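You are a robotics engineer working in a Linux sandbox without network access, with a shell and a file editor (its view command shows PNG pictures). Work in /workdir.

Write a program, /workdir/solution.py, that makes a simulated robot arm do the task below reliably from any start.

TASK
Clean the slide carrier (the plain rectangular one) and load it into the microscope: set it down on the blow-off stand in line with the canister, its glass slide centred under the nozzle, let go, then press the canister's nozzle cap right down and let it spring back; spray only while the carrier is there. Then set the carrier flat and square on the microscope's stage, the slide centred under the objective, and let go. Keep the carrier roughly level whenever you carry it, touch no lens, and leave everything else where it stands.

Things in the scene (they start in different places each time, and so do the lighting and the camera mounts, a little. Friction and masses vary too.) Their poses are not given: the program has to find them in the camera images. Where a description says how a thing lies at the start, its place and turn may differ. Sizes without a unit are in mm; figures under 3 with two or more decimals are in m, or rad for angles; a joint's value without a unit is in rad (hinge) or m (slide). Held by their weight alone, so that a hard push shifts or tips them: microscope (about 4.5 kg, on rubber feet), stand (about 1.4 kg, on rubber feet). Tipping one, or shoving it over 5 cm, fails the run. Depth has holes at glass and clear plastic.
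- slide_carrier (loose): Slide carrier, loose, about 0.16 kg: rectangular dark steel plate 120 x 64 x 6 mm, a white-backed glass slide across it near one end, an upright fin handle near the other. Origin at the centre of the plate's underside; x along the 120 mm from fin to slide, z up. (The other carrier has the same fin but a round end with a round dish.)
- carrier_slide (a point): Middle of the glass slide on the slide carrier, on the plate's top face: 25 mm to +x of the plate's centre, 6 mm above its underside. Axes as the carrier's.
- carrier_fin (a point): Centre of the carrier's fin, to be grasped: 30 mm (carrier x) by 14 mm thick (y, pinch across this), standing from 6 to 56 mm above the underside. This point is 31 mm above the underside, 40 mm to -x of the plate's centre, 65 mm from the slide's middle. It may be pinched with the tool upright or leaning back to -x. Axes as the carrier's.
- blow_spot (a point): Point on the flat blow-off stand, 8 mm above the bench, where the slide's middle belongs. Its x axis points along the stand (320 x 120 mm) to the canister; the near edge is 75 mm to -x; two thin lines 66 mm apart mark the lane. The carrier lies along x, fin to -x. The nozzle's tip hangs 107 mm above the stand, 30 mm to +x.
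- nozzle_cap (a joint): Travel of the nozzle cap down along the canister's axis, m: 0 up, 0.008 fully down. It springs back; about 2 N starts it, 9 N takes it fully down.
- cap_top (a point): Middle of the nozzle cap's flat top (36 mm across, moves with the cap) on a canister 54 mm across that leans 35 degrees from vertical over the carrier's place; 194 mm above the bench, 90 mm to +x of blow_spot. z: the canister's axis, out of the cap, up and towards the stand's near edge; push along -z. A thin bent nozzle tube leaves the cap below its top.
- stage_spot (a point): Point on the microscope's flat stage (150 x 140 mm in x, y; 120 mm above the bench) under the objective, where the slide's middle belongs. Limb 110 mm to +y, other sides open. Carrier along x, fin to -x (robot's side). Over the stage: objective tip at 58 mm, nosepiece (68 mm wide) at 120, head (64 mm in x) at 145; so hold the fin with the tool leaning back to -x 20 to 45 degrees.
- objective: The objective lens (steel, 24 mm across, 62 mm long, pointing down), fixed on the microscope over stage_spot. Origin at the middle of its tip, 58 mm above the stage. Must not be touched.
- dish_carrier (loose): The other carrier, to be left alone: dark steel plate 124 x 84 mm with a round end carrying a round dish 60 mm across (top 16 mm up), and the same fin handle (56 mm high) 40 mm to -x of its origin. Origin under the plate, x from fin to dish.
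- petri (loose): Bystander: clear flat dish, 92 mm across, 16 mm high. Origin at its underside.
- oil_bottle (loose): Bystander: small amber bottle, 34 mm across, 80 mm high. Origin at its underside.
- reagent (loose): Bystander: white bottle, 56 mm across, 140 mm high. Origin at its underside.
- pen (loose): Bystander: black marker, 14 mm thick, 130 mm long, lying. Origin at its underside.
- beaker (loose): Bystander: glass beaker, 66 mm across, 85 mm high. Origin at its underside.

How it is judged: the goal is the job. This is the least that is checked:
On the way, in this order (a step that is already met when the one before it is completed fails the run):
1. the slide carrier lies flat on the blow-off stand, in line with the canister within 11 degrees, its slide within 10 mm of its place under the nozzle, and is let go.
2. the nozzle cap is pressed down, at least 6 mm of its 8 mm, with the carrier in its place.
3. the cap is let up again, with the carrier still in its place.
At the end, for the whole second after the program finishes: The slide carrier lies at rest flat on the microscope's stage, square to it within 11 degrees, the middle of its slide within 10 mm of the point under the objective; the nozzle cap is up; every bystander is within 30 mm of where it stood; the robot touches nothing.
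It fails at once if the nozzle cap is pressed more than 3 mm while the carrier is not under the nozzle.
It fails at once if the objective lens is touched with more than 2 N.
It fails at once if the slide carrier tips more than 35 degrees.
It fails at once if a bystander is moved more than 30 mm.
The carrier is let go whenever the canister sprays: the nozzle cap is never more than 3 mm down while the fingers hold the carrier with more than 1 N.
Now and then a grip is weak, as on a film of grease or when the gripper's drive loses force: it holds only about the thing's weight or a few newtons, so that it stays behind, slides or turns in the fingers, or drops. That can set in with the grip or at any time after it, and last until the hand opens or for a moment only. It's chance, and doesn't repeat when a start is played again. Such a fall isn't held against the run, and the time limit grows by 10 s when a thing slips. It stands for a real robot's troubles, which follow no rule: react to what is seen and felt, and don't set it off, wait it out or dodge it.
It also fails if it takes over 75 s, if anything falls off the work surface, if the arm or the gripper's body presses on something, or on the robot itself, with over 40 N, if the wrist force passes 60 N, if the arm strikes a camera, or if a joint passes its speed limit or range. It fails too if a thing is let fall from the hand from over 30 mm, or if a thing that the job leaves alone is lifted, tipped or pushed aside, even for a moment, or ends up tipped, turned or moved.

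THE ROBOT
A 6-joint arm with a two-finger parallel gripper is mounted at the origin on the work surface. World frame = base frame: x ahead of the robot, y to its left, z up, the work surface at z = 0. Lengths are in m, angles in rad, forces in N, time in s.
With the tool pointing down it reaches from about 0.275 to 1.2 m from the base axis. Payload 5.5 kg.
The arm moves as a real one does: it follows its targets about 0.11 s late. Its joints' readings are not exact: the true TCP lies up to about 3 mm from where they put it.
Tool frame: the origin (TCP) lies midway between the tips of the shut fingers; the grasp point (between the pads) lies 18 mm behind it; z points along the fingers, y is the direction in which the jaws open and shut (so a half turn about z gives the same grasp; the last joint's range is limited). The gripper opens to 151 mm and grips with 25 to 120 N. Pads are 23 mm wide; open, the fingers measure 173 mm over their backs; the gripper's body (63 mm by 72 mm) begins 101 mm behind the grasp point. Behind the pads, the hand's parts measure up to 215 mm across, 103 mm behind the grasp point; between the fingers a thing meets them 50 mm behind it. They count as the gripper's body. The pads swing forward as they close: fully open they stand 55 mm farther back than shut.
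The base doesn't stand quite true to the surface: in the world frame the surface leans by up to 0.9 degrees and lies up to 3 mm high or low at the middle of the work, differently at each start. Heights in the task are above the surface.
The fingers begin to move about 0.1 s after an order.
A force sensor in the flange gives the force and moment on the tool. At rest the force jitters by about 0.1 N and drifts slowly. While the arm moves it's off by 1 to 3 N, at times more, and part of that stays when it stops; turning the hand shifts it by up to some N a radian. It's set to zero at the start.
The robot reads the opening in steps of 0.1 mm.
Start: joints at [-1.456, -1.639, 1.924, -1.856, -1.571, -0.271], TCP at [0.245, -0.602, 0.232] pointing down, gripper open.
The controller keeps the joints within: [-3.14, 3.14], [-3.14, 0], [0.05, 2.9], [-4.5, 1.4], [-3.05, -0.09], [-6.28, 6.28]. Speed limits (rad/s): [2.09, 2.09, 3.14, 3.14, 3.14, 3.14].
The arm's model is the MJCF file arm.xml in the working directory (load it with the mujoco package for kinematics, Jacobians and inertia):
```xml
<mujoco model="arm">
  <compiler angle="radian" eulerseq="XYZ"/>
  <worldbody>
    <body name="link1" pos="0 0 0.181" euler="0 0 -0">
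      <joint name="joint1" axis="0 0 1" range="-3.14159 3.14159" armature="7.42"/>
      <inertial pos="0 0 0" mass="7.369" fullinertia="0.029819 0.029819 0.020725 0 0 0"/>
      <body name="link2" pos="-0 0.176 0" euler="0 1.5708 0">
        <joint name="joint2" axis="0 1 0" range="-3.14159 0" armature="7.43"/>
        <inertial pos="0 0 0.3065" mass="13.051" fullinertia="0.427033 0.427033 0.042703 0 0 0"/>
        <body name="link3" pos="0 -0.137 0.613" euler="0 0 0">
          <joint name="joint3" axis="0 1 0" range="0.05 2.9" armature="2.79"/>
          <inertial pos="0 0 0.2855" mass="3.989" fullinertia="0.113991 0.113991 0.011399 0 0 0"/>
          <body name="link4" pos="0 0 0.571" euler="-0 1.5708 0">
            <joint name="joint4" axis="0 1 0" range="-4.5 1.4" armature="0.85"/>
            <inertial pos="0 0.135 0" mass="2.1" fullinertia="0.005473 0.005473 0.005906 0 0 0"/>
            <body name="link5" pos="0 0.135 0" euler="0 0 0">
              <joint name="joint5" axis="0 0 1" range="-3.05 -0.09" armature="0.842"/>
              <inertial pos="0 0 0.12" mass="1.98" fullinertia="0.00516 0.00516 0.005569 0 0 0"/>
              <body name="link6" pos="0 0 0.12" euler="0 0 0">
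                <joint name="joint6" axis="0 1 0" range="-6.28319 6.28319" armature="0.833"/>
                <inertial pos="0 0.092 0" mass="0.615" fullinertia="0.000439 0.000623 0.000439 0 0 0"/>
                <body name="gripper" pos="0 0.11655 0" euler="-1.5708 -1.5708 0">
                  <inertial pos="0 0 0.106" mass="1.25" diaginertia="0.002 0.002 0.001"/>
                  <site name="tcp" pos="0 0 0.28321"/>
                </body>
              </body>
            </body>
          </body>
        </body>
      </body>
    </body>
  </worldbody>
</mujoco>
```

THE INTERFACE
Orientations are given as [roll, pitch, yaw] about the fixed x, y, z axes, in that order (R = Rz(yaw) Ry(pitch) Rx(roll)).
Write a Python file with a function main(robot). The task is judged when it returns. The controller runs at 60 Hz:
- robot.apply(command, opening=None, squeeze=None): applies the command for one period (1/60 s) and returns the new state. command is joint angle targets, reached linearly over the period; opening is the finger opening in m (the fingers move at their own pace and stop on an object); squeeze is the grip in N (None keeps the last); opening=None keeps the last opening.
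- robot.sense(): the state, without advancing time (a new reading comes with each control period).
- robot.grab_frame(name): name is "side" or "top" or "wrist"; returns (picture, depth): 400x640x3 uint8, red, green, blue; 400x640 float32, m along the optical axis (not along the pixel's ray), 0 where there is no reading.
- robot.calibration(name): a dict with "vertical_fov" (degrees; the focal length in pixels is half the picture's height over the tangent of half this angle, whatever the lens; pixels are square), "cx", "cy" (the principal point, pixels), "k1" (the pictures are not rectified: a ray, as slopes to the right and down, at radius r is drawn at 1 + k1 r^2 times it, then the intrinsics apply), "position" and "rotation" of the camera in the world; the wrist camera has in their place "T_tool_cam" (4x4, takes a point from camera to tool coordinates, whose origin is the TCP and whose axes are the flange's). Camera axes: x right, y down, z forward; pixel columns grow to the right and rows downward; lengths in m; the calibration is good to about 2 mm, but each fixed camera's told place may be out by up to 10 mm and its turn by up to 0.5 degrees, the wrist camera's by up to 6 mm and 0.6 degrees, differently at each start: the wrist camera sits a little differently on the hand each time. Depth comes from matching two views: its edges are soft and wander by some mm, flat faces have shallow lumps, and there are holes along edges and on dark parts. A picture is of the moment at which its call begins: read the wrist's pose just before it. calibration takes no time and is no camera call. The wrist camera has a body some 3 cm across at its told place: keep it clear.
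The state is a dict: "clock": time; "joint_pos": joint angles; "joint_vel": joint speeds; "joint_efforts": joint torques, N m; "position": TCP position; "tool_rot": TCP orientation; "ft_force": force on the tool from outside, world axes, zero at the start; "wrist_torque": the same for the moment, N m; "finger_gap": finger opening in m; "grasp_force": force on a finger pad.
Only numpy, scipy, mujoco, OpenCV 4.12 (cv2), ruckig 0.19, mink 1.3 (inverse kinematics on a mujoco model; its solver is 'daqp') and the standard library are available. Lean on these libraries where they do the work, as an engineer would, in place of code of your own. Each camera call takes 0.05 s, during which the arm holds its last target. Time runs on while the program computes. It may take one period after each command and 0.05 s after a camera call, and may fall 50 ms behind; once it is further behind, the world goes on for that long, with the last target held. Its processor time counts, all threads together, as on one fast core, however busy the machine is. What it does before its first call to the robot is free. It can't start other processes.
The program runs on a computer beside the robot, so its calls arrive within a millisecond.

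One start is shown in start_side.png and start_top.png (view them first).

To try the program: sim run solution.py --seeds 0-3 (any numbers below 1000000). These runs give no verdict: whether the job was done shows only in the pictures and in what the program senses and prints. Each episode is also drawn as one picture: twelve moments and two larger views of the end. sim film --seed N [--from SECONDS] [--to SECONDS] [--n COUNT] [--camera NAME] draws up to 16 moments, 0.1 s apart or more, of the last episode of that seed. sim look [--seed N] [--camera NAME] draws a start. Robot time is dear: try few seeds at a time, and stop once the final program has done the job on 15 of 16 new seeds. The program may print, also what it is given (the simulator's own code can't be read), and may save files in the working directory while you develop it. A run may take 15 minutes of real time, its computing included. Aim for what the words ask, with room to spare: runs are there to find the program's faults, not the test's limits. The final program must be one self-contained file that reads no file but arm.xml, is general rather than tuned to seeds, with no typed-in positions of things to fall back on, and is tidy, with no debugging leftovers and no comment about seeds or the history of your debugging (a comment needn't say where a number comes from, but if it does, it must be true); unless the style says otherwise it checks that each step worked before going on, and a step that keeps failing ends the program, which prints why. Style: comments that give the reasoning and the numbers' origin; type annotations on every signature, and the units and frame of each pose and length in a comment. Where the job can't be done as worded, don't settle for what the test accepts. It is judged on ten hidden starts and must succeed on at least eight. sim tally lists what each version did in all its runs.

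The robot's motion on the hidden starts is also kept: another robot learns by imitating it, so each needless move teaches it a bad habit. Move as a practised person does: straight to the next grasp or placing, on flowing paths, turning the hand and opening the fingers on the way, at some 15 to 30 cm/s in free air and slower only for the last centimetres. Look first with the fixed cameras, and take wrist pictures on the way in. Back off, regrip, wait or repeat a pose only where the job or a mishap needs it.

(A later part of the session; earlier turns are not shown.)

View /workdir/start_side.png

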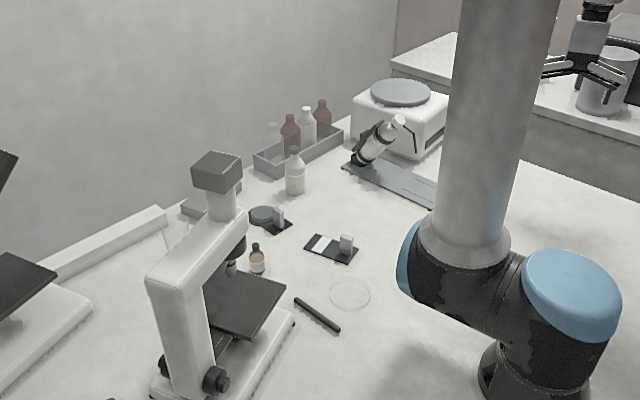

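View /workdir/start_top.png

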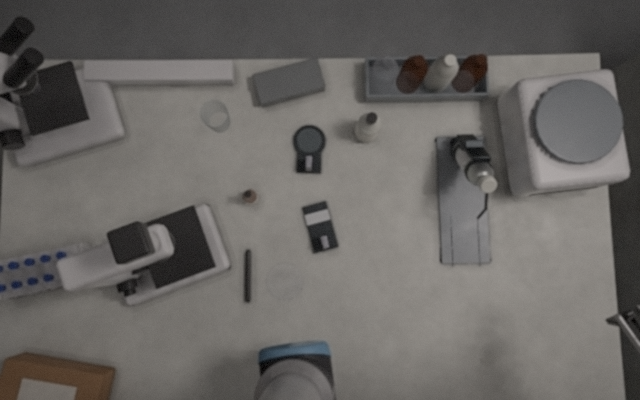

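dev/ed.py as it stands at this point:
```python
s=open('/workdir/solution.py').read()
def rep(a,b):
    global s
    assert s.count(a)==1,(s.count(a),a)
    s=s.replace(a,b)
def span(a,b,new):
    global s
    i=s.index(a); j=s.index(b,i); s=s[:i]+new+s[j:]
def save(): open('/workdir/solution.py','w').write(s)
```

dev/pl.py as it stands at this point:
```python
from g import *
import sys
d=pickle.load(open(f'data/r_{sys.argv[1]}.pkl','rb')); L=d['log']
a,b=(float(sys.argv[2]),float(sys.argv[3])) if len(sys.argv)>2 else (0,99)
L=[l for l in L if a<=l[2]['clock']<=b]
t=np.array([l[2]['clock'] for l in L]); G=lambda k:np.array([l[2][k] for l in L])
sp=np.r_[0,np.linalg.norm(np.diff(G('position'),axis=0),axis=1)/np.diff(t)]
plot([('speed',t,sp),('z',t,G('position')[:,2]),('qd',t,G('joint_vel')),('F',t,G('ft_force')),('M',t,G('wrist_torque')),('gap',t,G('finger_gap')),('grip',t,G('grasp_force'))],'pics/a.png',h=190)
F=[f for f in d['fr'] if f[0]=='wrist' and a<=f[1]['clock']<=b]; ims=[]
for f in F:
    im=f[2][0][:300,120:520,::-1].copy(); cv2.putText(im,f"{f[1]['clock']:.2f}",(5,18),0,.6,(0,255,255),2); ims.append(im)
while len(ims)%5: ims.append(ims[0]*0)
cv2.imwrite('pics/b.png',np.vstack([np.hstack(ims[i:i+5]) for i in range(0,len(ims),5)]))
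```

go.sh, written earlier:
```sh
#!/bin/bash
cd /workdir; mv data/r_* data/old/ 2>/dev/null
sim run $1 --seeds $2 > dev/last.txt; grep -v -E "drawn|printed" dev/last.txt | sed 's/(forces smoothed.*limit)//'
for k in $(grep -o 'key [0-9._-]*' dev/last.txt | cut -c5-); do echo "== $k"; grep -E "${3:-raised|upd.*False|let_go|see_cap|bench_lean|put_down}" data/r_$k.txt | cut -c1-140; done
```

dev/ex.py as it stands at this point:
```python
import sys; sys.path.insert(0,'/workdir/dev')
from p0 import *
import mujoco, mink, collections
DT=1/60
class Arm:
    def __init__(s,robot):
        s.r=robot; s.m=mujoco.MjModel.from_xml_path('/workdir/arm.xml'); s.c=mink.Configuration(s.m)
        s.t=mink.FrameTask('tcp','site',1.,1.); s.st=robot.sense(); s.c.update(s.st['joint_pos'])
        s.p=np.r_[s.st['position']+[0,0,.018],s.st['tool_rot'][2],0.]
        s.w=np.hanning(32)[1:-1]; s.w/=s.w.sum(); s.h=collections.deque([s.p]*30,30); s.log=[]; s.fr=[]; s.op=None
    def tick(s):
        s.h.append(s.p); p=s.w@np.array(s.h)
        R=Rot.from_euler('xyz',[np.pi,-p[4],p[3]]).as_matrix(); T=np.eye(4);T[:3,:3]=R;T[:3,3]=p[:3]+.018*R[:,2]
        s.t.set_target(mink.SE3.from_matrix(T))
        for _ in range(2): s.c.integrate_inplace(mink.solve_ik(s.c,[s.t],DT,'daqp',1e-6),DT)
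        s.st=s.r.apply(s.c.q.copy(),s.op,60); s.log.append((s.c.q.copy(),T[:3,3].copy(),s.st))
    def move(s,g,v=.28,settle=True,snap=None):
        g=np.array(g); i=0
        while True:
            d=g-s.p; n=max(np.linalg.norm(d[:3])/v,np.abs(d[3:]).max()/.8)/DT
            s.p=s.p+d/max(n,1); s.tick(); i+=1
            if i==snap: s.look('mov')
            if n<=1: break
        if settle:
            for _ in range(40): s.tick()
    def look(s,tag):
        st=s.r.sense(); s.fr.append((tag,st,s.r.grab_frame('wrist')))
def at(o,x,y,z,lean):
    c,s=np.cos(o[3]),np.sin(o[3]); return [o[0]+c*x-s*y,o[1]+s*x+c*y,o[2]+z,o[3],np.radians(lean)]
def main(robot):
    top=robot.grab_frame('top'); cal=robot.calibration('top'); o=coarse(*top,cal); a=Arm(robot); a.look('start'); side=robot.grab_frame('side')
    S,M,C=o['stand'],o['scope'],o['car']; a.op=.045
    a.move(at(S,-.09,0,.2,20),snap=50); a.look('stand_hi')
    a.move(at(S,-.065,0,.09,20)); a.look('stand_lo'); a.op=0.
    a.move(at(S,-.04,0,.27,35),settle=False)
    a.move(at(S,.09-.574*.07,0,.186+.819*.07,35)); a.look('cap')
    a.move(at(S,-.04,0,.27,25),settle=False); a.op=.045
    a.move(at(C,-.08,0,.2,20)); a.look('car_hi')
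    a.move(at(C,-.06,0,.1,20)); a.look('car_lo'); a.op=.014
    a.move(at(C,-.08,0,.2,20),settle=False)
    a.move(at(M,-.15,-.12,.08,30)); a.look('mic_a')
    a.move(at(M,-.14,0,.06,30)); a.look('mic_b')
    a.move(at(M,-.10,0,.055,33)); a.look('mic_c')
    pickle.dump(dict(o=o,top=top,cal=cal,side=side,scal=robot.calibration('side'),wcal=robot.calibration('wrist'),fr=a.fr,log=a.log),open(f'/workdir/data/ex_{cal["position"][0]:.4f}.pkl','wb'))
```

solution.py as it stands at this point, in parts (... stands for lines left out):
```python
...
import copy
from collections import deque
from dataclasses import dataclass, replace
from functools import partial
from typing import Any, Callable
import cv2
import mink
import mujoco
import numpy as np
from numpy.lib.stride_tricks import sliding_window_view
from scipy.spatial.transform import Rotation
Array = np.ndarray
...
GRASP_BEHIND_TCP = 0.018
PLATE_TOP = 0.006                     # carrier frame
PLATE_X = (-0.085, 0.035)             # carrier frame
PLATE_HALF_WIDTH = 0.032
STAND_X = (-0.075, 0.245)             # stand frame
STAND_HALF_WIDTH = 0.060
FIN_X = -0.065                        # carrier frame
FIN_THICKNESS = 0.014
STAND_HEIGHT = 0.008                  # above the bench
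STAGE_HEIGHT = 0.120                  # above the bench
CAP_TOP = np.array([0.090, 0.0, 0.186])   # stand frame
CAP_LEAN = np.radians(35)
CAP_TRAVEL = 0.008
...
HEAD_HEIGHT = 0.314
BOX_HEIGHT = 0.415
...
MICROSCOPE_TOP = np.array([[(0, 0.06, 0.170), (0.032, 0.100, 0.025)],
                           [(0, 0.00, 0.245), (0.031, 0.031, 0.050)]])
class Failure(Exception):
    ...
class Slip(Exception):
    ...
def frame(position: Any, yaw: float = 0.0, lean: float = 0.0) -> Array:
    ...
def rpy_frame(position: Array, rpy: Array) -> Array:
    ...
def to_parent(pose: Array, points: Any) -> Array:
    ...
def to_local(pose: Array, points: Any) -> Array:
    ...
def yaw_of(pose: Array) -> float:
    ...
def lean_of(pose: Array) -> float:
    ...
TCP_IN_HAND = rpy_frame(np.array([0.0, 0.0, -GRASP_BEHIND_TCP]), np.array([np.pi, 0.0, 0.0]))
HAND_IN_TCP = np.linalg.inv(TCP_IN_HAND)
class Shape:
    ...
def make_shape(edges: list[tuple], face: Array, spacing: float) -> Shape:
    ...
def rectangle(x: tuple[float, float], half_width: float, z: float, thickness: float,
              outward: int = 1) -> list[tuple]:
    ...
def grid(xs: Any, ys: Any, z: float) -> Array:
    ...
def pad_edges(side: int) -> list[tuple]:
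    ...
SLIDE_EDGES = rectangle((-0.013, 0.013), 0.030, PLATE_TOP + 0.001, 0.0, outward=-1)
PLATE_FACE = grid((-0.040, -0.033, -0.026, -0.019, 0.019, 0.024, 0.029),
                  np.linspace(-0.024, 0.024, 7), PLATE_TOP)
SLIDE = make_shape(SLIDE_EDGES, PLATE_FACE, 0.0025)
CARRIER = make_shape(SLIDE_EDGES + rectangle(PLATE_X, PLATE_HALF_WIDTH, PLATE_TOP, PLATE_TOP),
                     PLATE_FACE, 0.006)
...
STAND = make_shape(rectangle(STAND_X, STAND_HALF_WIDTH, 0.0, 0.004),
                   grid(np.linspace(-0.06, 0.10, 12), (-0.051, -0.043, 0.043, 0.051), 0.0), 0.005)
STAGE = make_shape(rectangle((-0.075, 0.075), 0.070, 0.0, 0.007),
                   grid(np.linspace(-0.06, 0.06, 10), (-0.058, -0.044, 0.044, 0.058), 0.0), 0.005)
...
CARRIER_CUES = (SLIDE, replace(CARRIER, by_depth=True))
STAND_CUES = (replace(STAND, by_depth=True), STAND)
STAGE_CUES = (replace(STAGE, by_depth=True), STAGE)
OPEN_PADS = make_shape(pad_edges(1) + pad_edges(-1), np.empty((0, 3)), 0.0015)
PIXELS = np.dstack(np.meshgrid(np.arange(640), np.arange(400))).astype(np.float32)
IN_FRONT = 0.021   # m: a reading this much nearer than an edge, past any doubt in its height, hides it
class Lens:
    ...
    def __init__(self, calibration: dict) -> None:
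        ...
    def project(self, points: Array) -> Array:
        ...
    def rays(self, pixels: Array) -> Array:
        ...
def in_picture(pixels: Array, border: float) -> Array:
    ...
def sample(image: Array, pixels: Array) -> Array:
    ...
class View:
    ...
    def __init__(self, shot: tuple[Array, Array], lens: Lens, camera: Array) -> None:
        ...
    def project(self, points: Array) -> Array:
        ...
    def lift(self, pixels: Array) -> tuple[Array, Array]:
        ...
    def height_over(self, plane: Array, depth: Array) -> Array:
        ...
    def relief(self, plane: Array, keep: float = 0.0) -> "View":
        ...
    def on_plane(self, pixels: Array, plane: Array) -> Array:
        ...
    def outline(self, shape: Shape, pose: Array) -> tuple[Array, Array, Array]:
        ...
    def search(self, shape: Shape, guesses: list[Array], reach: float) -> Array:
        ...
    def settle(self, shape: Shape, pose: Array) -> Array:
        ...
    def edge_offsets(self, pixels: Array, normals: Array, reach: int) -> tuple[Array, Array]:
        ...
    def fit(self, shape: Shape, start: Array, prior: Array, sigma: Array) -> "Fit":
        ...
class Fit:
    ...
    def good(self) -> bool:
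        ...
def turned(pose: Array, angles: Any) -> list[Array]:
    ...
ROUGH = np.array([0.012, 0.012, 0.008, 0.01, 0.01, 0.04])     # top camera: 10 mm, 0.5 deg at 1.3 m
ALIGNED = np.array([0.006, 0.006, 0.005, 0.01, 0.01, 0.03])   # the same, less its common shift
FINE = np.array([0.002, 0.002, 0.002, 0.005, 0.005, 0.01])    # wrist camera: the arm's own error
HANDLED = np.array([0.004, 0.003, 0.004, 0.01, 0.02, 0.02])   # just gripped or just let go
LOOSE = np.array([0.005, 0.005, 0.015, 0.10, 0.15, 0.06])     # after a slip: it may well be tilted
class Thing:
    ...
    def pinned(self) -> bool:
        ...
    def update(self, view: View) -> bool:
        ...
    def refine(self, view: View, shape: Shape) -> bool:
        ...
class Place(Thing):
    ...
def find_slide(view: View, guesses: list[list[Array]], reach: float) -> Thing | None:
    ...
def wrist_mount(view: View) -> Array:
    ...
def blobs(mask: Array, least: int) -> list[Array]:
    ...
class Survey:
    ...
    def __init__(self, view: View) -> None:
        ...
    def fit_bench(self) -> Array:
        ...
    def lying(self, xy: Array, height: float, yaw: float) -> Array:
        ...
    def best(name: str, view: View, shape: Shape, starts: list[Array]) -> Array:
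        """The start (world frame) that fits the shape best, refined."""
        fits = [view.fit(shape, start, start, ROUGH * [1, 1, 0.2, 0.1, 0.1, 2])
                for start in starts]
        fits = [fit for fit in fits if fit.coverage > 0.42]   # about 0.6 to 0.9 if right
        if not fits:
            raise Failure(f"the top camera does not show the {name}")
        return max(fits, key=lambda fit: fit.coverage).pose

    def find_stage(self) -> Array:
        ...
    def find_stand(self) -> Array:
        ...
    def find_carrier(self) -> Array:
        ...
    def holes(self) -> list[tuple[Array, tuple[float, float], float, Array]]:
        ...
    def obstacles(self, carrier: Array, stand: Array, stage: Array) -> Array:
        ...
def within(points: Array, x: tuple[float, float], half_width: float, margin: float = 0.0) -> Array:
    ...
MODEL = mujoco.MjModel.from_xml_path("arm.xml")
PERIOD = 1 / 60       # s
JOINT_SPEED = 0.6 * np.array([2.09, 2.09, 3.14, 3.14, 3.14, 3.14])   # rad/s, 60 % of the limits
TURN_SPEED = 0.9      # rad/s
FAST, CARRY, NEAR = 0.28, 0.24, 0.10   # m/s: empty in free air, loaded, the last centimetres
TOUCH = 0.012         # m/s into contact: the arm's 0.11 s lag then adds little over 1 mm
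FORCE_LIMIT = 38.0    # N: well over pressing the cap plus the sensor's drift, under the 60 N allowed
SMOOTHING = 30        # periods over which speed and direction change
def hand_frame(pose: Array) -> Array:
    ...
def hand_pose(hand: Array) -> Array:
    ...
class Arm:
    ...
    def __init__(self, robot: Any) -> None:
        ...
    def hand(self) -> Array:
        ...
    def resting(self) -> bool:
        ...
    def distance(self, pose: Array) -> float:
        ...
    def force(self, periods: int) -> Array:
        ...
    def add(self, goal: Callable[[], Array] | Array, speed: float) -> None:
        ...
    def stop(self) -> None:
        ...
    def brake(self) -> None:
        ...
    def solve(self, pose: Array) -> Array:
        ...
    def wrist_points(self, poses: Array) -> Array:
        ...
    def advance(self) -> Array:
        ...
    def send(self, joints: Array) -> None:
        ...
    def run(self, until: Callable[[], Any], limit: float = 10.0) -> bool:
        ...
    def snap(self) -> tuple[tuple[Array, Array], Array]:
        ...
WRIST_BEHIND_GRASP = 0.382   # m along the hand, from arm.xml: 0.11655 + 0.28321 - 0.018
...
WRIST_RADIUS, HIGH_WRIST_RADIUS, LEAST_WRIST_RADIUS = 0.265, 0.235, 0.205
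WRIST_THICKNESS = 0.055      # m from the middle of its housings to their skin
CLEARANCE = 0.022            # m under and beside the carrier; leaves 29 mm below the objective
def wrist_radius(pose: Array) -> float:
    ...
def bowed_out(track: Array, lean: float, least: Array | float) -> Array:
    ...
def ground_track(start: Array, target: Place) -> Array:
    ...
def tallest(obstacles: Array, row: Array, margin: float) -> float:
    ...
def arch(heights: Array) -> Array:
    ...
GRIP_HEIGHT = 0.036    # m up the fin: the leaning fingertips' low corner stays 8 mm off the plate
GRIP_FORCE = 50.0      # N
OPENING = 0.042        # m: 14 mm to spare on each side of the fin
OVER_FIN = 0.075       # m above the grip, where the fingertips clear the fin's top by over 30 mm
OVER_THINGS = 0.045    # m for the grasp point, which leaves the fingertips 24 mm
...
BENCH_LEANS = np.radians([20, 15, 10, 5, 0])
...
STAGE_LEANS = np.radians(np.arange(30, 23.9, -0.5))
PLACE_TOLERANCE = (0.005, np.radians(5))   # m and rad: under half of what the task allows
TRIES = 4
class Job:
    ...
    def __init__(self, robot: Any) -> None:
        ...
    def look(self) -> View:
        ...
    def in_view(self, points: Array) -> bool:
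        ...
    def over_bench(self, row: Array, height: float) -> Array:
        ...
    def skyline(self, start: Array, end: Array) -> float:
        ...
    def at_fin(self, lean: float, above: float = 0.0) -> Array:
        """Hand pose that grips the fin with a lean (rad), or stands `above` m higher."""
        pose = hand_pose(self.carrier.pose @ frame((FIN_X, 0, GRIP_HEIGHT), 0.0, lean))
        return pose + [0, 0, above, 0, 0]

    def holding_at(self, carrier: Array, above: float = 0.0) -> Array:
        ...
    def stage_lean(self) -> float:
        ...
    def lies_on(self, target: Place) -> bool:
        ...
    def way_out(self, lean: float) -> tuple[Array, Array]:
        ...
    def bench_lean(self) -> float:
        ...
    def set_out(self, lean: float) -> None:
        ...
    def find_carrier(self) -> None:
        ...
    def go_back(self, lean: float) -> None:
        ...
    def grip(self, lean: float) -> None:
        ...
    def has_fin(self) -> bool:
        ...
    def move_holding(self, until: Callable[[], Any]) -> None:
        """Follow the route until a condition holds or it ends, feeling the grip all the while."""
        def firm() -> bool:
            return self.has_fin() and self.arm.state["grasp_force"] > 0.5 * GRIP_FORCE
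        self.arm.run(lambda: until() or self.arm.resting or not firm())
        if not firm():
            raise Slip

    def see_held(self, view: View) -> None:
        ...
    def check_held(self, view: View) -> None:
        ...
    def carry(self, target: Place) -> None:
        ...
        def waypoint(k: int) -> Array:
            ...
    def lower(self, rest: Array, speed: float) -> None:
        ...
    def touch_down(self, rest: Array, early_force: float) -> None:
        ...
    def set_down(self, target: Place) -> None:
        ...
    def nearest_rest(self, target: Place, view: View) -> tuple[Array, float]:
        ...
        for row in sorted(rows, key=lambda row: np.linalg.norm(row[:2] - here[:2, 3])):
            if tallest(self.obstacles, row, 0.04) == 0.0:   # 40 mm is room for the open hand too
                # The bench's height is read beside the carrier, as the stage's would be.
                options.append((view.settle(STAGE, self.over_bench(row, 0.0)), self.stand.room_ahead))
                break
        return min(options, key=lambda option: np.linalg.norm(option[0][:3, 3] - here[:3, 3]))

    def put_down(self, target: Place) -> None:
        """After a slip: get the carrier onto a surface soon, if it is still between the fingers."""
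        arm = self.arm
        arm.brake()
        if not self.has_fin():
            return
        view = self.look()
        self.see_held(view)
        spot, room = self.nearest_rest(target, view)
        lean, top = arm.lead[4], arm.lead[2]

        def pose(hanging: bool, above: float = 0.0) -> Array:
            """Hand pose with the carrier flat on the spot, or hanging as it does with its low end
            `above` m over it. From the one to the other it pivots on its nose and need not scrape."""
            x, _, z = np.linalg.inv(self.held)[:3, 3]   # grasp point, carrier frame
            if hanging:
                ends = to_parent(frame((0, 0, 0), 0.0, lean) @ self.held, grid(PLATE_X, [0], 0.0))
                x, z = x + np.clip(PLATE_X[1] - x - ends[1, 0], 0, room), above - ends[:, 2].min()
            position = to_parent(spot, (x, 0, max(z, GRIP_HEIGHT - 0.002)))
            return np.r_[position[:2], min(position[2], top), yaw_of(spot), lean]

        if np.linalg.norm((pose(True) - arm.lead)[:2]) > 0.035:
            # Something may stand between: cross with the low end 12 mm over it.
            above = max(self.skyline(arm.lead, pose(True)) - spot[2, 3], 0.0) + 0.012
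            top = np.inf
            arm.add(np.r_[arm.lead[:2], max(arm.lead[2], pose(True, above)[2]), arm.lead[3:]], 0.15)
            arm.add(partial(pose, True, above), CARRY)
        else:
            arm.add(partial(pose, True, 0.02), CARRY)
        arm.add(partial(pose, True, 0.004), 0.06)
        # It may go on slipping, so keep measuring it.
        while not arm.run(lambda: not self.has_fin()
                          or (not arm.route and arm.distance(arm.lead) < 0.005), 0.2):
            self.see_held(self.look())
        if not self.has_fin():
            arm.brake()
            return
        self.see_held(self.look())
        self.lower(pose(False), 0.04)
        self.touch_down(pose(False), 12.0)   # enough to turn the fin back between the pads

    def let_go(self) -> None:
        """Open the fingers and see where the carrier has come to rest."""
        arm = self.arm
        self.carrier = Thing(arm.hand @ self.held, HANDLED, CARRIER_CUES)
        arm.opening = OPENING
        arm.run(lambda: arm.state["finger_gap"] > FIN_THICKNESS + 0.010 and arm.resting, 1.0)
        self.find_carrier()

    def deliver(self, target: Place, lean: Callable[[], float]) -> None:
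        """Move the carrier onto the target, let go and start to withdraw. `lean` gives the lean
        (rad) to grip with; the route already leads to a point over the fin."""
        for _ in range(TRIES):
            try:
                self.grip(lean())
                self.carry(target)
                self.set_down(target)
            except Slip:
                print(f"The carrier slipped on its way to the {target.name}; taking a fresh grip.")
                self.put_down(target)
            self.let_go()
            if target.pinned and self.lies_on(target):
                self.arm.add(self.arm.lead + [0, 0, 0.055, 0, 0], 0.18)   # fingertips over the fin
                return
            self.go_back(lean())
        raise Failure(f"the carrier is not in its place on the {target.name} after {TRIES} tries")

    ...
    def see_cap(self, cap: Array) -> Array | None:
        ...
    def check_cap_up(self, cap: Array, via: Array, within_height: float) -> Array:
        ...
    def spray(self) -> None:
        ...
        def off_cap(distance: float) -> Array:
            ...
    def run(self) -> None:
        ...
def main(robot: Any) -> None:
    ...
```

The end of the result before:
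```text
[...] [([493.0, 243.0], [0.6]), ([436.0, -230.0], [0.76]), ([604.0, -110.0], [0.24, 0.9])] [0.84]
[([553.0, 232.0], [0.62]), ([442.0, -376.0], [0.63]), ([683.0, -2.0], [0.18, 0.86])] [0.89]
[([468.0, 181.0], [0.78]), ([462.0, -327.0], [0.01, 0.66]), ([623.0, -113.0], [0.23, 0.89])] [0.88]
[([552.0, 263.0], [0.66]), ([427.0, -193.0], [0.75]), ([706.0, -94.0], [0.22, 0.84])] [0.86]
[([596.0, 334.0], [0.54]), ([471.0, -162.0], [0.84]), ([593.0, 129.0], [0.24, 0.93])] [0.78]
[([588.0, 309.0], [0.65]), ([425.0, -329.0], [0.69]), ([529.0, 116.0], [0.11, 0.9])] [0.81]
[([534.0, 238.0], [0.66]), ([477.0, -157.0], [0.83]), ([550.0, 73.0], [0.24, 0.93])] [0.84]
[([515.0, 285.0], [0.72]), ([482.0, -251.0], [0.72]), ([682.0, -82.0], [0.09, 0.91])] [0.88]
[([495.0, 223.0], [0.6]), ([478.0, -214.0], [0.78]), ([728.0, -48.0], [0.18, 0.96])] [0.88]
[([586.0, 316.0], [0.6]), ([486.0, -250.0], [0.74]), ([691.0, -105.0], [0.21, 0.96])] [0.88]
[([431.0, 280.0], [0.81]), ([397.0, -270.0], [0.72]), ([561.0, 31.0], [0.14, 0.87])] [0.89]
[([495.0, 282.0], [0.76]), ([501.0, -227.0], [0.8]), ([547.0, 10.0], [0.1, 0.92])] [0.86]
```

```bash
cd /workdir; cat > dev/e4.py <<'E'
from ed import *
rep('fit.coverage > 0.42]   # about 0.6 to 0.9 if right','fit.coverage > 0.35]   # over 0.5 if right, under 0.3 if not')
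rep('''        def firm() -> bool:
            return self.has_fin() and self.arm.state["grasp_force"] > 0.5 * GRIP_FORCE
''','''        def firm() -> bool:
            """A sound grip reads within some 10 % of the force ordered."""
            return self.has_fin() and self.arm.state["grasp_force"] > 0.7 * GRIP_FORCE

''')
save()
E
python dev/e4.py; cat > dev/inj.py <<'E'
import sys,json; sys.path.insert(0,'/workdir/dev')
import numpy as np, wrap
def main(robot):
    key=f"{robot.calibration('top')['position'][0]:.4f}"; which,dist,gap,ticks=json.load(open('/workdir/dev/inj.json'))[key]; st=dict(n=None)
    def hook(R,q,o,z):
        J=R.job
        if st['n'] is None and o==0 and J.arm.state['grasp_force']>40 and J.arm.state['finger_gap']>.008:
            second=any('spray' in e for e in R.ev); T=(J.stage if which==2 else J.stand).pose
            if second==(which==2) and np.linalg.norm((J.arm.hand@J.held)[:3,3]-T[:3,3])<dist: st['n']=ticks; R.note('INJECT')
        if st['n']:
            if o>0: st['n']=0
            else: st['n']-=1; o=gap
        return q,o,z
    wrap.run(robot,hook)
E
echo '{"0.4203":[2,0.36,0.01395,999],"0.4146":[1,0.15,0.018,12],"0.4143":[2,0.13,0.01395,999],"0.4265":[2,0.3,0.0141,7]}' > dev/inj.json; dev/go.sh dev/inj.py 122,101,106,127 "raised|upd.*False|let_go|put_down|INJ|see_held|touch_down"
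```

```text
seed 122: ran (25.23 s, 0.25 s of it while the program computed)
  peaks : {'wrist_N': 14.31, 'joint_speed': 0.51}
    The carrier slipped on its way to the microscope's stage; taking a fresh grip.
    The carrier slipped on its way to the microscope's stage; taking a fresh grip.
    The carrier is cleaned and lies under the objective.
    key 0.4203_0.0133 end 23.9
seed 101: ran (21.86 s, 0.31 s of it while the program computed)
  peaks : {'wrist_N': 14.17, 'joint_speed': 0.37}
    The carrier slipped on its way to the blow-off stand; taking a fresh grip.
    The carrier slipped on its way to the microscope's stage; taking a fresh grip.
    The carrier is cleaned and lies under the objective.
    key 0.4146_0.0183 end 20.6
seed 106: ran (19.95 s, 0.15 s of it while the program computed)
  peaks : {'wrist_N': 22.92, 'joint_speed': 0.4}
    The carrier slipped on its way to the microscope's stage; taking a fresh grip.
    The carrier is cleaned and lies under the objective.
    key 0.4143_0.0539 end 18.6
seed 127: ran (21.67 s, 0.12 s of it while the program computed)
  peaks : {'wrist_N': 15.8, 'joint_speed': 0.57}
    The carrier slipped on its way to the microscope's stage; taking a fresh grip.
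    The carrier is cleaned and lies under the objective.
    key 0.4265_0.0155 end 20.4
4 run
== 0.4203_0.0133
 4.36 see_held -> None held [-64.2, 0.0, 36.7, 0.2, 20.2]  
 5.19 see_held -> None held [-63.9, 0.0, 37.5, 0.3, 19.6]  
 5.76 see_held -> None held [-63.9, 0.1, 37.4, 0.2, 19.6]  
 6.56 touch_down -> None held [-63.9, 0.1, 37.4, 0.2, 19.6]  
 6.78 let_go -> None held [-63.9, 0.1, 37.4, 0.2, 19.6] err [-0.0, 0.3, 0.1, -0.0, 0.0] 
12.21 carry raised Slip()
12.22 see_held -> None held [-65.9, -0.4, 36.3, 0.2, 30.4]  
12.34 see_held -> None held [-65.7, -0.0, 42.6, -0.1, 30.1]  
13.06 touch_down -> None held [-65.7, -0.0, 42.6, -0.1, 30.1]  
13.06 put_down -> None held [-65.7, -0.0, 42.6, -0.1, 30.1]  
13.26 let_go -> None held [-65.7, -0.0, 42.6, -0.1, 30.1] err [-0.0, 0.7, -0.4, -0.1, -0.2] 
14.09 see_held -> None held [-65.8, -0.5, 37.8, 0.3, 30.0]  
15.21 INJECT
15.32 carry raised Slip()
15.34 see_held -> None held [-65.8, -0.6, 37.4, 0.3, 30.2]  
15.56   upd carrier False [588.3, 26.8, 118.7, -6.9, -0.2] [(0.31, 0.31)] False
15.56 see_held -> None held [-65.8, -0.6, 37.4, 0.3, 30.2]  
15.78   upd carrier False [587.6, 20.0, 103.2, -7.4, -0.1] [(0.0, 0.0)] False
15.78 see_held -> None held [-65.8, -0.6, 37.4, 0.3, 30.2]  
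15.99   upd carrier False [584.7, 11.8, 57.1, -8.5, -0.1] [(0.0, 0.0)] False
15.99 see_held -> None held [-65.8, -0.6, 37.4, 0.3, 30.2]  
16.21   upd carrier False [581.8, 10.3, 20.8, -9.1, -0.2] [(0.0, 0.0)] False
16.21 see_held -> None held [-65.8, -0.6, 37.4, 0.3, 30.2]  
16.36   upd carrier False [581.4, 10.2, 10.8, -9.2, -0.2] [(0.0, 0.0)] False
16.36 see_held -> None held [-65.8, -0.6, 37.4, 0.3, 30.2]  
17.59 touch_down -> None held [-65.8, -0.6, 37.4, 0.3, 30.2]  
17.59 put_down -> None held [-65.8, -0.6, 37.4, 0.3, 30.2]  
17.79   upd carrier False [581.4, 10.1, -2.2, -9.2, -0.2] [(0.0, 0.0), (0.0, 0.0)] False
17.79 let_go -> None held [-65.8, -0.6, 37.4, 0.3, 30.2] err [-141.8, -243.5, -122.6, 13.4, 0.7] 
20.40 see_held -> None held [-65.3, 0.4, 36.9, 0.2, 28.1]  
21.38 see_held -> None held [-65.3, 0.3, 37.1, 0.1, 28.0]  
21.88 see_held -> None held [-65.2, 0.3, 37.3, 0.2, 27.8]  
22.82 touch_down -> None held [-65.2, 0.3, 37.3, 0.2, 27.8]  
23.03 let_go -> None held [-65.2, 0.3, 37.3, 0.2, 27.8] err [0.3, 0.5, -0.3, -0.1, 0.5] 
== 0.4146_0.0183
 4.88 see_held -> None held [-65.6, -0.0, 35.8, -0.0, 20.6]  
 5.51 see_held -> None held [-65.4, 0.1, 36.0, -0.1, 20.3]  
 5.51 INJECT
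 5.67 carry raised Slip()
 5.69 see_held -> None held [-65.0, -0.1, 36.5, 0.0, 20.2]  
 5.79 put_down -> None held [-65.0, -0.1, 36.5, 0.0, 20.2]  
 6.39   upd carrier False [549.9, -86.0, 34.8, -11.0, 0.3] [(0.44, 0.44), (0.0, 0.0)] False
 6.39 let_go -> None held [-65.0, -0.1, 36.5, 0.0, 20.2] err [20.6, 53.6, -0.2, 9.3, -0.2] 
 8.61 see_held -> None held [-64.9, -0.1, 36.8, 0.1, 19.8]  
 8.86 see_held -> None held [-64.8, -0.2, 37.1, 0.2, 19.6]  
 9.76 touch_down -> None held [-64.8, -0.2, 37.1, 0.2, 19.6]  
 9.97 let_go -> None held [-64.8, -0.2, 37.1, 0.2, 19.6] err [-0.1, 0.1, -0.2, -0.1, -0.0] 
15.26 carry raised Slip()
15.28 see_held -> None held [-65.5, 0.0, 36.3, 0.0, 30.5]  
15.39 see_held -> None held [-64.9, -0.0, 42.3, 0.0, 29.9]  
16.14 touch_down -> None held [-64.9, -0.0, 42.3, 0.0, 29.9]  
16.14 put_down -> None held [-64.9, -0.0, 42.3, 0.0, 29.9]  
16.34 let_go -> None held [-64.9, -0.0, 42.3, 0.0, 29.9] err [-0.1, 0.8, -0.6, -0.1, 0.1] 
17.18 see_held -> None held [-65.1, -0.2, 37.5, 0.1, 29.9]  
18.06 see_held -> None held [-65.2, -0.1, 37.3, 0.1, 30.1]  
18.59 see_held -> None held [-65.0, 0.0, 37.5, 0.1, 29.8]  
19.44 touch_down -> None held [-65.0, 0.0, 37.5, 0.1, 29.8]  
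19.66 let_go -> None held [-65.0, 0.0, 37.5, 0.1, 29.8] err [-0.0, -0.0, 0.6, 0.0, 0.2] 
== 0.4143_0.0539
 4.14 see_held -> None held [-64.7, -0.1, 36.2, 0.1, 20.1]  
 4.64 see_held -> None held [-64.6, -0.2, 36.6, 0.2, 20.0]  
 5.16 see_held -> None held [-64.5, -0.2, 36.7, 0.2, 19.8]  
 5.96 touch_down -> None held [-64.5, -0.2, 36.7, 0.2, 19.8]  
 6.17 let_go -> None held [-64.5, -0.2, 36.7, 0.2, 19.8] err [-0.1, -0.2, 0.3, 0.0, 0.2] 
11.72 see_held -> None held [-65.7, -0.3, 36.1, 0.3, 30.3]  
12.53 see_held -> None held [-65.7, -0.4, 36.2, 0.4, 30.2]  
13.26 see_held -> None held [-65.7, -0.6, 36.2, 0.5, 30.1]  
13.34 INJECT
13.46 carry raised Slip()
13.47 see_held -> None held [-65.6, -0.4, 36.0, 0.3, 30.3]  
13.69 see_held -> None held [-63.4, -0.5, 41.7, 0.0, 39.4]  
13.91 see_held -> None held [-64.8, -0.3, 39.6, -0.0, 39.6]  
14.12 see_held -> None held [-64.4, -0.2, 40.0, -0.1, 40.2]  
14.22 see_held -> None held [-63.2, -0.4, 41.3, 0.0, 40.4]  
15.41 touch_down -> None held [-63.2, -0.4, 41.3, 0.0, 40.4]  
15.41 put_down -> None held [-63.2, -0.4, 41.3, 0.0, 40.4]  
15.61 let_go -> None held [-63.2, -0.4, 41.3, 0.0, 40.4] err [2.3, 0.7, -5.8, -0.1, -9.7] 
17.09   upd carrier False [651.6, 212.2, 137.1, 10.8, -2.8] [(1.0, 0.03)] False
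17.09 see_held -> None held [-64.9, -0.0, 36.2, -0.1, 30.0]  
17.46 touch_down -> None held [-64.9, -0.0, 36.2, -0.1, 30.0]  
17.68 let_go -> None held [-64.9, -0.0, 36.2, -0.1, 30.0] err [-2.4, -0.7, -0.6, -0.1, -0.1] 
== 0.4265_0.0155
 4.40 see_held -> None held [-64.1, 0.4, 37.0, 0.3, 19.8]  
 5.32 see_held -> None held [-64.2, 0.3, 36.5, 0.3, 20.0]  
 5.85 see_held -> None held [-64.3, 0.3, 36.4, 0.4, 20.3]  
 6.60 touch_down -> None held [-64.3, 0.3, 36.4, 0.4, 20.3]  
 6.82 let_go -> None held [-64.3, 0.3, 36.4, 0.4, 20.3] err [-0.5, 0.2, 0.6, -0.1, -0.4] 
12.43 see_held -> None held [-66.4, -0.1, 36.4, 0.4, 30.1]  
13.50 see_held -> None held [-66.5, -0.2, 36.5, 0.5, 30.1]  
13.63 INJECT
13.75 carry raised Slip()
13.77 see_held -> None held [-66.4, -0.0, 35.9, 0.4, 30.3]  
13.98 see_held -> None held [-65.8, -0.1, 40.3, 0.1, 36.4]  
14.20 see_held -> None held [-66.5, -0.1, 39.2, 0.1, 37.5]  
14.42 see_held -> None held [-66.8, -0.1, 38.6, 0.1, 38.1]  
14.63 see_held -> None held [-66.9, -0.2, 38.6, 0.1, 38.2]  
14.85 see_held -> None held [-66.7, -0.2, 38.8, 0.1, 37.9]  
15.72 touch_down -> None held [-66.7, -0.2, 38.8, 0.1, 37.9]  
15.72 put_down -> None held [-66.7, -0.2, 38.8, 0.1, 37.9]  
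15.93 let_go -> None held [-66.7, -0.2, 38.8, 0.1, 37.9] err [2.4, -224.0, -121.2, -10.9, -2.0] 
17.13 see_held -> None held [-64.7, -0.5, 38.0, 0.3, 28.7]  
17.82 see_held -> None held [-64.7, -0.4, 37.7, 0.2, 28.7]  
18.35 see_held -> None held [-64.7, -0.3, 38.1, 0.1, 28.6]  
19.25 touch_down -> None held [-64.7, -0.3, 38.1, 0.1, 28.6]  
19.47 let_go -> None held [-64.7, -0.3, 38.1, 0.1, 28.6] err [-0.5, -0.1, -0.2, 0.3, 0.4]
```

```bash
cd /workdir; python dev/pl.py 0.4143_0.0539 13.2 19; sim film --seed 106 --from 13.3 --to 17.8 --n 12 --camera side; sed -n '/INJECT/,$p' data/r_0.4143_0.0539.txt | grep -E "upd|grip" | cut -c1-120
```

View /workdir/pics/a.png

View /workdir/pics/b.png

```text
picture: /workdir/pics/part_2_106.png
13.47   upd carrier True [626.0, 118.2, 146.2, 9.5, -0.1] [(1.0, 1.0)] True
13.69   upd carrier True [627.9, 161.7, 131.9, 12.5, -9.2] [(1.0, 1.0)] True
13.91   upd carrier True [631.8, 171.6, 131.0, 12.0, -9.5] [(1.0, 1.0)] True
14.12   upd carrier True [640.1, 199.7, 132.3, 11.2, -10.1] [(1.0, 0.71)] True
14.22   upd carrier True [642.2, 207.3, 134.1, 10.9, -10.2] [(1.0, 0.56)] True
15.61   upd carrier True [651.9, 212.6, 119.9, 10.8, -8.8] [(1.0, 0.54)] True
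16.59 grip -> None held [-64.9, -0.0, 36.2, -0.1, 30.0]  
17.09   upd carrier False [651.6, 212.2, 137.1, 10.8, -2.8] [(1.0, 0.03)] False
17.68   upd carrier True [647.6, 210.3, 125.0, 10.8, 0.8] [(1.0, 0.62)] True
```

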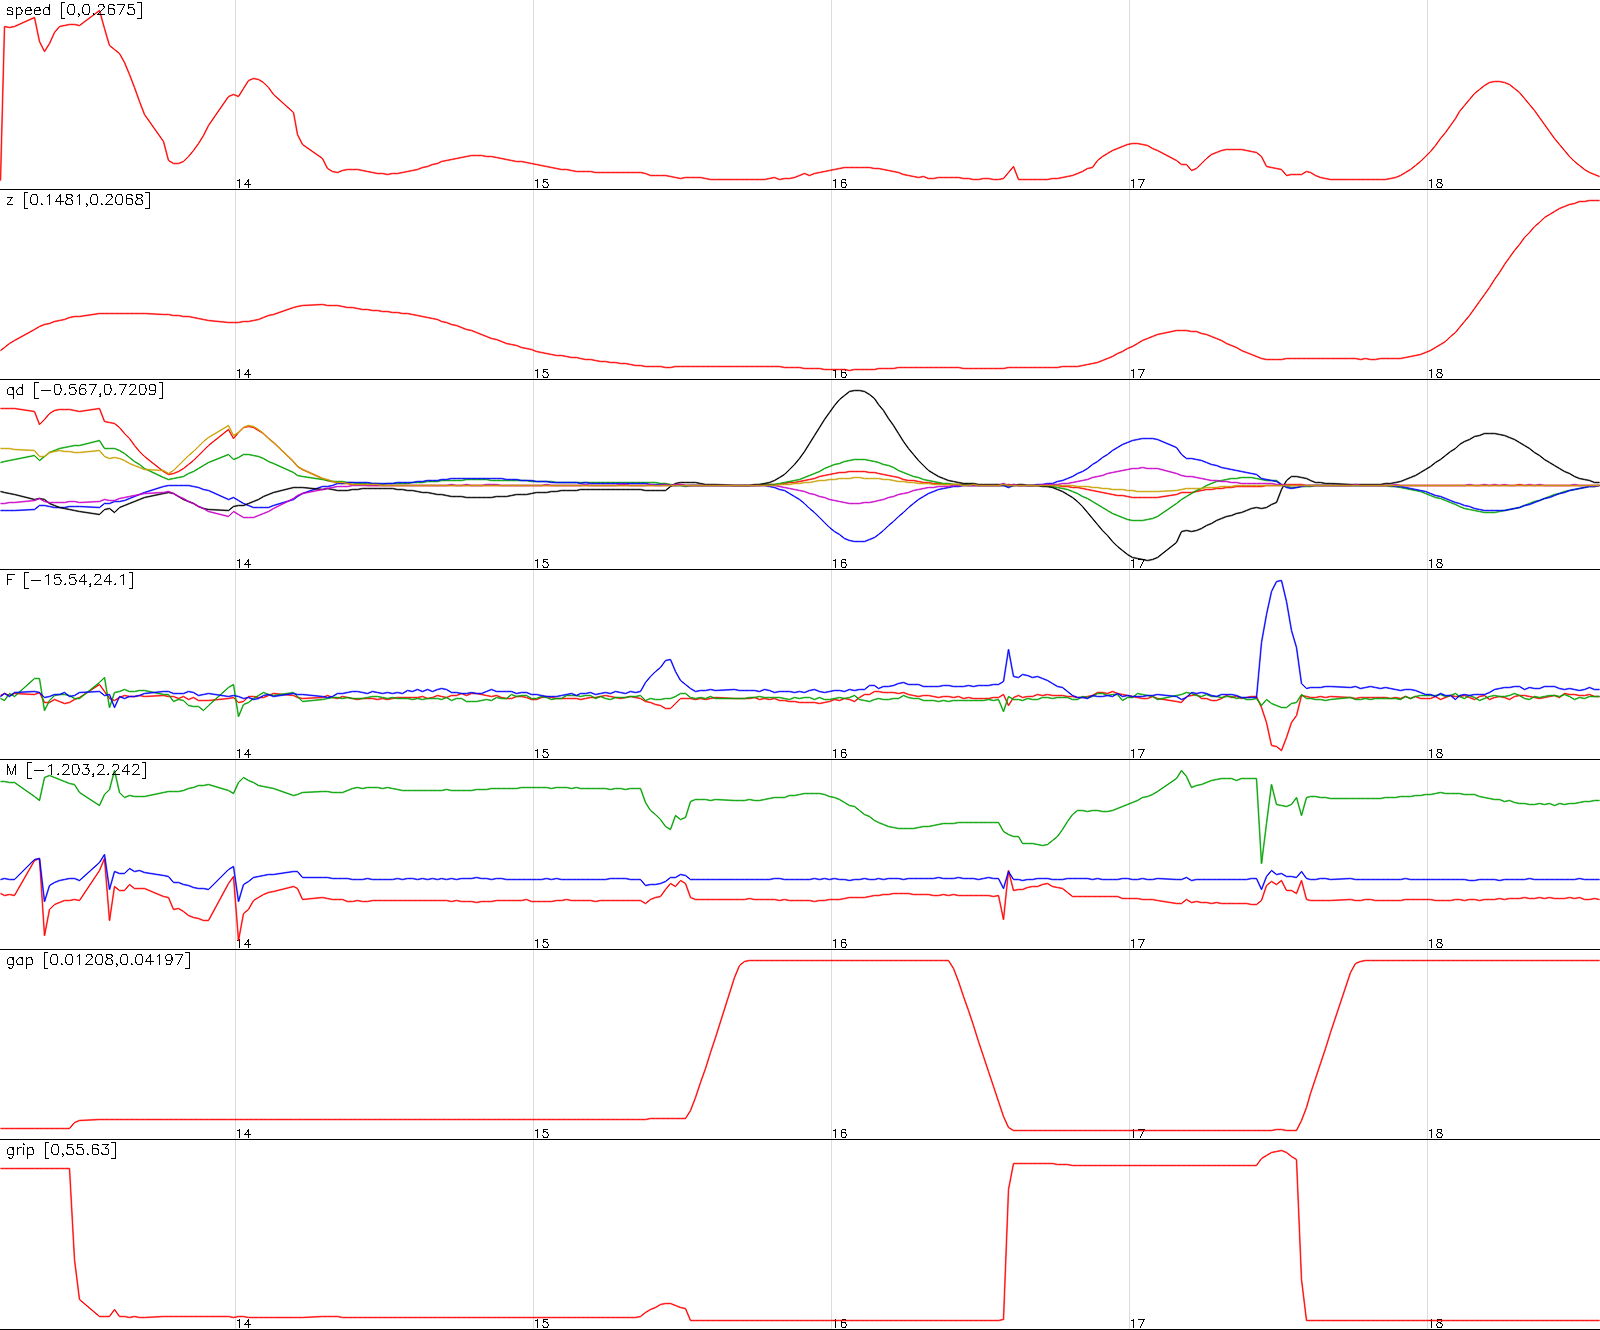

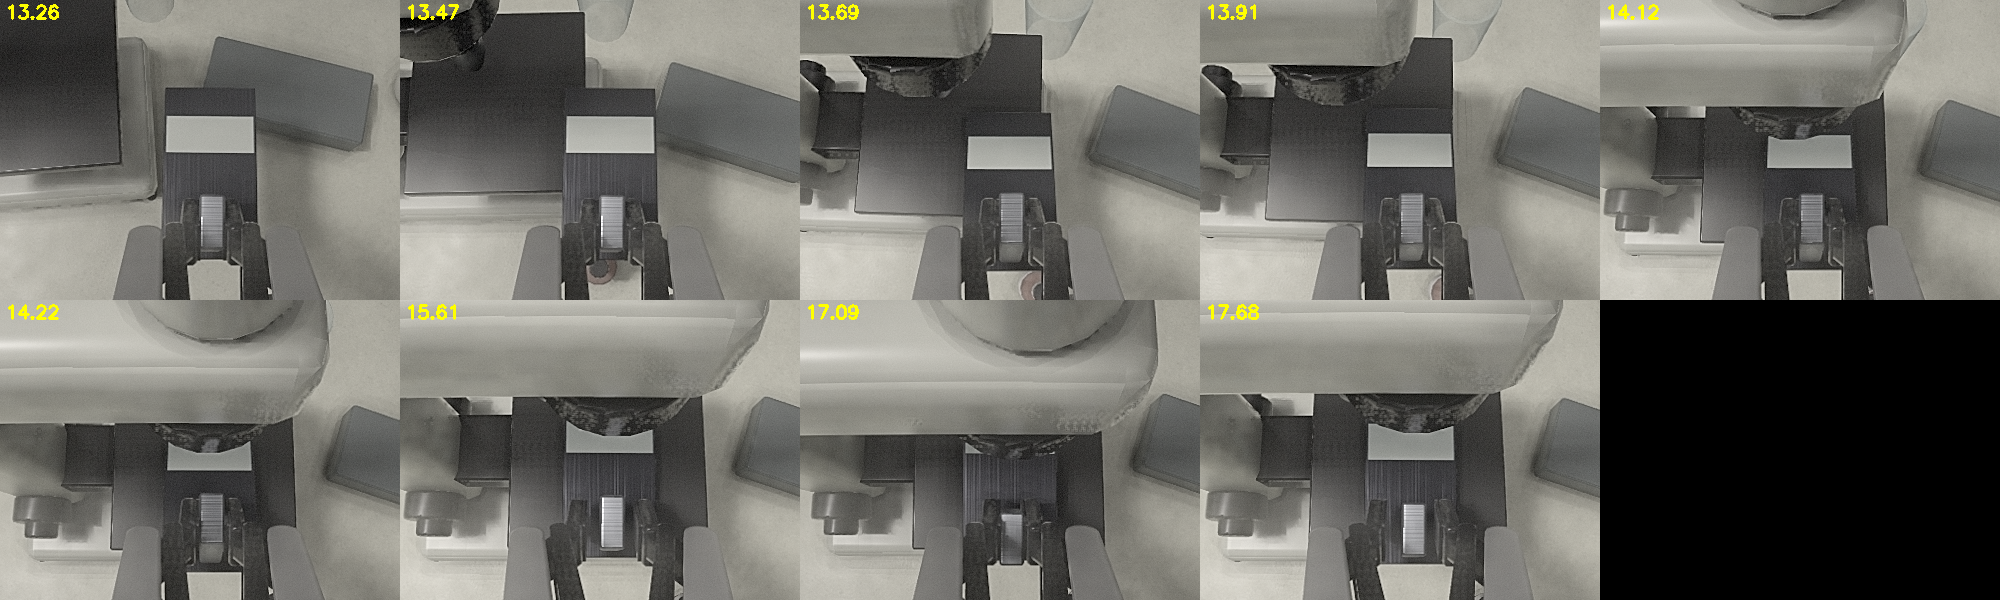

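```bash
cd /workdir; cat > dev/e5.py <<'E'
from ed import *
rep('''        """Hand pose that grips the fin with a lean (rad), or stands `above` m higher."""
        pose = hand_pose(self.carrier.pose @ frame((FIN_X, 0, GRIP_HEIGHT), 0.0, lean))
        return pose + [0, 0, above, 0, 0]
''','''        """Hand pose that grips the fin, or stands `above` m higher. It leans by at least `lean`
        (rad) both now and once a carrier that lies tilted has been brought level."""
        carrier = self.carrier.pose
        return np.r_[to_parent(carrier, (FIN_X, 0, GRIP_HEIGHT)) + [0, 0, above],
                     yaw_of(carrier), lean + max(lean_of(carrier), 0.0)]
''')
rep('''    def put_down(self, target: Place) -> None:
        """After a slip: get the carrier onto a surface soon, if it is still between the fingers."""
        arm = self.arm
        arm.brake()
        if not self.has_fin():
            return
''','''    def fallen(self) -> Array:
        """Halt, and give the level world frame at which the carrier left the fingers."""
        self.arm.brake()
        last = self.arm.hand @ self.held
        return frame(last[:3, 3], yaw_of(last))

    def put_down(self, target: Place) -> Array:
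        """After a slip: get the carrier onto a surface soon, if it is still between the fingers.
        Returns the world frame near which to look for it."""
        arm = self.arm
        if not self.has_fin():
            return self.fallen()
        arm.brake()
''')
rep('''            arm.brake()
            return
        self.see_held''','''            return self.fallen()
        self.see_held''')
rep('''between the pads

''','''between the pads
        return spot

''')
rep('''    def let_go(self) -> None:
        """Open the fingers and see where the carrier has come to rest."""
        arm = self.arm
        self.carrier = Thing(arm.hand @ self.held, HANDLED, CARRIER_CUES)
''','''    def let_go(self, expected: Array) -> None:
        """Open the fingers and see where, near a world frame, the carrier has come to rest."""
        arm = self.arm
        self.carrier = Thing(expected, HANDLED, CARRIER_CUES)
''')
rep('''                self.set_down(target)
''','''                self.set_down(target)
                expected = self.arm.hand @ self.held
''')
rep('''                self.put_down(target)
            self.let_go()''','''                expected = self.put_down(target)
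            self.let_go(expected)''')
save()
E
python dev/e5.py; sed -i 's|    wrap.run(robot,hook)|    if key=="0.4260": wrap.S.BENCH_LEANS=np.array([0.])\n    wrap.run(robot,hook)|' dev/inj.py
echo '{"0.4143":[2,0.11,0.01395,999],"0.4260":[2,0.07,0.018,12],"0.4333":[1,0.3,0.0142,10]}' > dev/inj.json; dev/go.sh dev/inj.py 106,3,108 "raised|upd.*False|let_go|put_down|INJ|see_held|bench_lean"
```

```text
seed 106: ran (18.04 s, 0.26 s of it while the program computed)
  peaks : {'wrist_N': 16.64, 'joint_speed': 0.4}
    The carrier slipped on its way to the microscope's stage; taking a fresh grip.
    The carrier is cleaned and lies under the objective.
    key 0.4143_0.0539 end 16.7
seed 3: ran (21.37 s, 0.07 s of it while the program computed)
  peaks : {'wrist_N': 15.11, 'joint_speed': 0.47}
    The carrier slipped on its way to the microscope's stage; taking a fresh grip.
    The carrier is cleaned and lies under the objective.
    key 0.4260_0.0245 end 20.1
seed 108: ran (27.09 s, 0.23 s of it while the program computed)
  peaks : {'wrist_N': 14.6, 'joint_speed': 0.54}
    The carrier slipped on its way to the blow-off stand; taking a fresh grip.
    The carrier slipped on its way to the blow-off stand; taking a fresh grip.
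    The carrier is cleaned and lies under the objective.
    key 0.4333_0.0294 end 25.8
3 run
== 0.4143_0.0539
 0.00 bench_lean -> 0.3490658503988659 held [0.0, 0.0, 0.0, -0.0, 0.0]  
 4.25 see_held -> None held [-64.7, -0.1, 36.4, 0.1, 20.0]  
 4.75 see_held -> None held [-64.7, -0.3, 36.3, 0.2, 20.1]  
 5.27 see_held -> None held [-64.6, -0.2, 36.4, 0.2, 20.0]  
 6.28 let_go -> None held [-64.6, -0.2, 36.4, 0.2, 20.0] err [-0.0, -0.3, 0.2, -0.1, -0.3] 
11.85 see_held -> None held [-65.5, -0.0, 36.7, 0.2, 29.9]  
12.65 see_held -> None held [-65.5, -0.2, 36.3, 0.3, 30.0]  
13.38 see_held -> None held [-65.5, -0.5, 36.7, 0.4, 29.8]  
13.55 INJECT
13.67 carry raised Slip()
13.68 see_held -> None held [-65.2, -0.6, 36.7, 0.3, 29.7]  
13.90 see_held -> None held [-63.3, -0.6, 42.2, 0.1, 39.1]  
14.12 see_held -> None held [-65.1, -0.4, 39.4, 0.0, 39.3]  
14.33 see_held -> None held [-66.8, -0.3, 38.0, 0.0, 38.8]  
14.48 see_held -> None held [-65.2, -0.4, 40.0, 0.0, 38.7]  
15.57 put_down ->  held [-65.2, -0.4, 40.0, 0.0, 38.7]  
15.77 let_go -> None held [-65.2, -0.4, 40.0, 0.0, 38.7] err [1.1, 0.2, -0.7, -0.1, 0.1] 
== 0.4260_0.0245
 0.00 bench_lean -> 0.0 held [0.0, 0.0, 0.0, -0.0, 0.0]  
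 5.01 see_held -> None held [-65.4, -0.2, 36.2, 0.1, 0.1]  
 5.89 see_held -> None held [-65.3, -0.1, 36.4, 0.2, -0.0]  
 6.51 see_held -> None held [-65.4, -0.1, 36.2, 0.2, 0.2]  
 7.51 let_go -> None held [-65.4, -0.1, 36.2, 0.2, 0.2] err [0.1, -0.1, -0.0, -0.1, -0.3] 
13.21 see_held -> None held [-65.6, 0.1, 36.8, 0.2, 23.8]  
13.89 see_held -> None held [-65.6, -0.1, 36.5, 0.2, 23.8]  
14.62 see_held -> None held [-65.7, -0.2, 36.5, 0.3, 23.9]  
14.96 INJECT
15.07 carry raised Slip()
15.09 see_held -> None held [-65.3, 0.2, 37.2, 0.1, 23.7]  
15.19 put_down ->  held [-65.3, 0.2, 37.2, 0.1, 23.7]  
15.72   upd carrier False [546.1, 243.3, 142.6, 14.8, 0.0] [(0.33, 0.16), (0.18, 0.08)] False
15.72 let_go -> None held [-65.3, 0.2, 37.2, 0.1, 23.7] err [-18.2, -19.7, -0.1, -10.5, 0.8] 
17.84 see_held -> None held [-65.9, -0.8, 35.9, 0.4, 30.6]  
19.16 let_go -> None held [-65.9, -0.8, 35.9, 0.4, 30.6] err [-0.3, -0.0, -0.6, -0.2, 0.2] 
== 0.4333_0.0294
 0.00 bench_lean -> 0.3490658503988659 held [0.0, 0.0, 0.0, -0.0, 0.0]  
 4.86 see_held -> None held [-64.8, -0.1, 36.3, 0.1, 20.2]  
 6.04 see_held -> None held [-64.7, 0.1, 36.8, 0.0, 19.9]  
 6.11 INJECT
 6.22 carry raised Slip()
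 6.24 see_held -> None held [-64.6, 0.5, 36.5, 0.3, 20.1]  
 6.46   upd carrier False [499.9, -159.4, 75.3, -1.4, -0.1] [(0.31, 0.31)] False
 6.46 see_held -> None held [-72.3, -0.5, 48.2, 0.1, 57.0]  
 6.69 see_held -> None held [-72.5, -0.4, 47.9, 0.2, 56.5]  
 6.91 see_held -> None held [-72.5, -0.5, 46.7, 0.4, 54.3]  
 7.12 see_held -> None held [-72.3, -0.8, 47.6, 0.5, 53.7]  
 7.34 see_held -> None held [-72.4, -0.9, 47.9, 0.5, 53.7]  
 7.42 see_held -> None held [-72.4, -0.7, 47.6, 0.5, 53.8]  
 8.01 put_down ->  held [-72.4, -0.7, 47.6, 0.5, 53.8]  
 8.22 let_go -> None held [-72.4, -0.7, 47.6, 0.5, 53.8] err [-179.3, -397.6, -118.3, -9.3, -6.5] 
 9.97 see_held -> None held [-61.1, -0.0, 48.0, 0.5, 20.6]  
 9.97 carry raised Slip()
10.04 see_held -> None held [-60.5, -0.1, 48.7, 0.7, 19.8]  
10.26 see_held -> None held [-60.5, -0.3, 48.7, 0.7, 19.9]  
10.47 see_held -> None held [-60.4, -0.1, 48.8, 0.7, 19.8]  
10.66 see_held -> None held [-60.1, -0.1, 49.3, 0.7, 19.3]  
11.91 put_down ->  held [-60.1, -0.1, 49.3, 0.7, 19.3]  
12.12 let_go -> None held [-60.1, -0.1, 49.3, 0.7, 19.3] err [-173.5, -398.5, -123.7, -9.6, -1.0] 
13.56 see_held -> None held [-65.1, 0.1, 37.1, 0.3, 19.9]  
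13.99 see_held -> None held [-65.0, -0.1, 37.6, 0.4, 19.6]  
14.51 see_held -> None held [-64.9, -0.2, 37.6, 0.4, 19.5]  
15.53 let_go -> None held [-64.9, -0.2, 37.6, 0.4, 19.5] err [-0.2, -0.2, 0.3, 0.1, 0.0] 
21.07 see_held -> None held [-65.3, -0.1, 36.7, 0.4, 29.8]  
22.54 see_held -> None held [-65.5, 0.0, 36.5, 0.4, 29.9]  
23.29 see_held -> None held [-65.6, 0.0, 36.5, 0.5, 30.0]  
23.81 see_held -> None held [-65.7, 0.2, 36.3, 0.6, 30.2]  
24.89 let_go -> None held [-65.7, 0.2, 36.3, 0.6, 30.2] err [-0.3, 0.2, -0.1, 0.1, 0.2]
```

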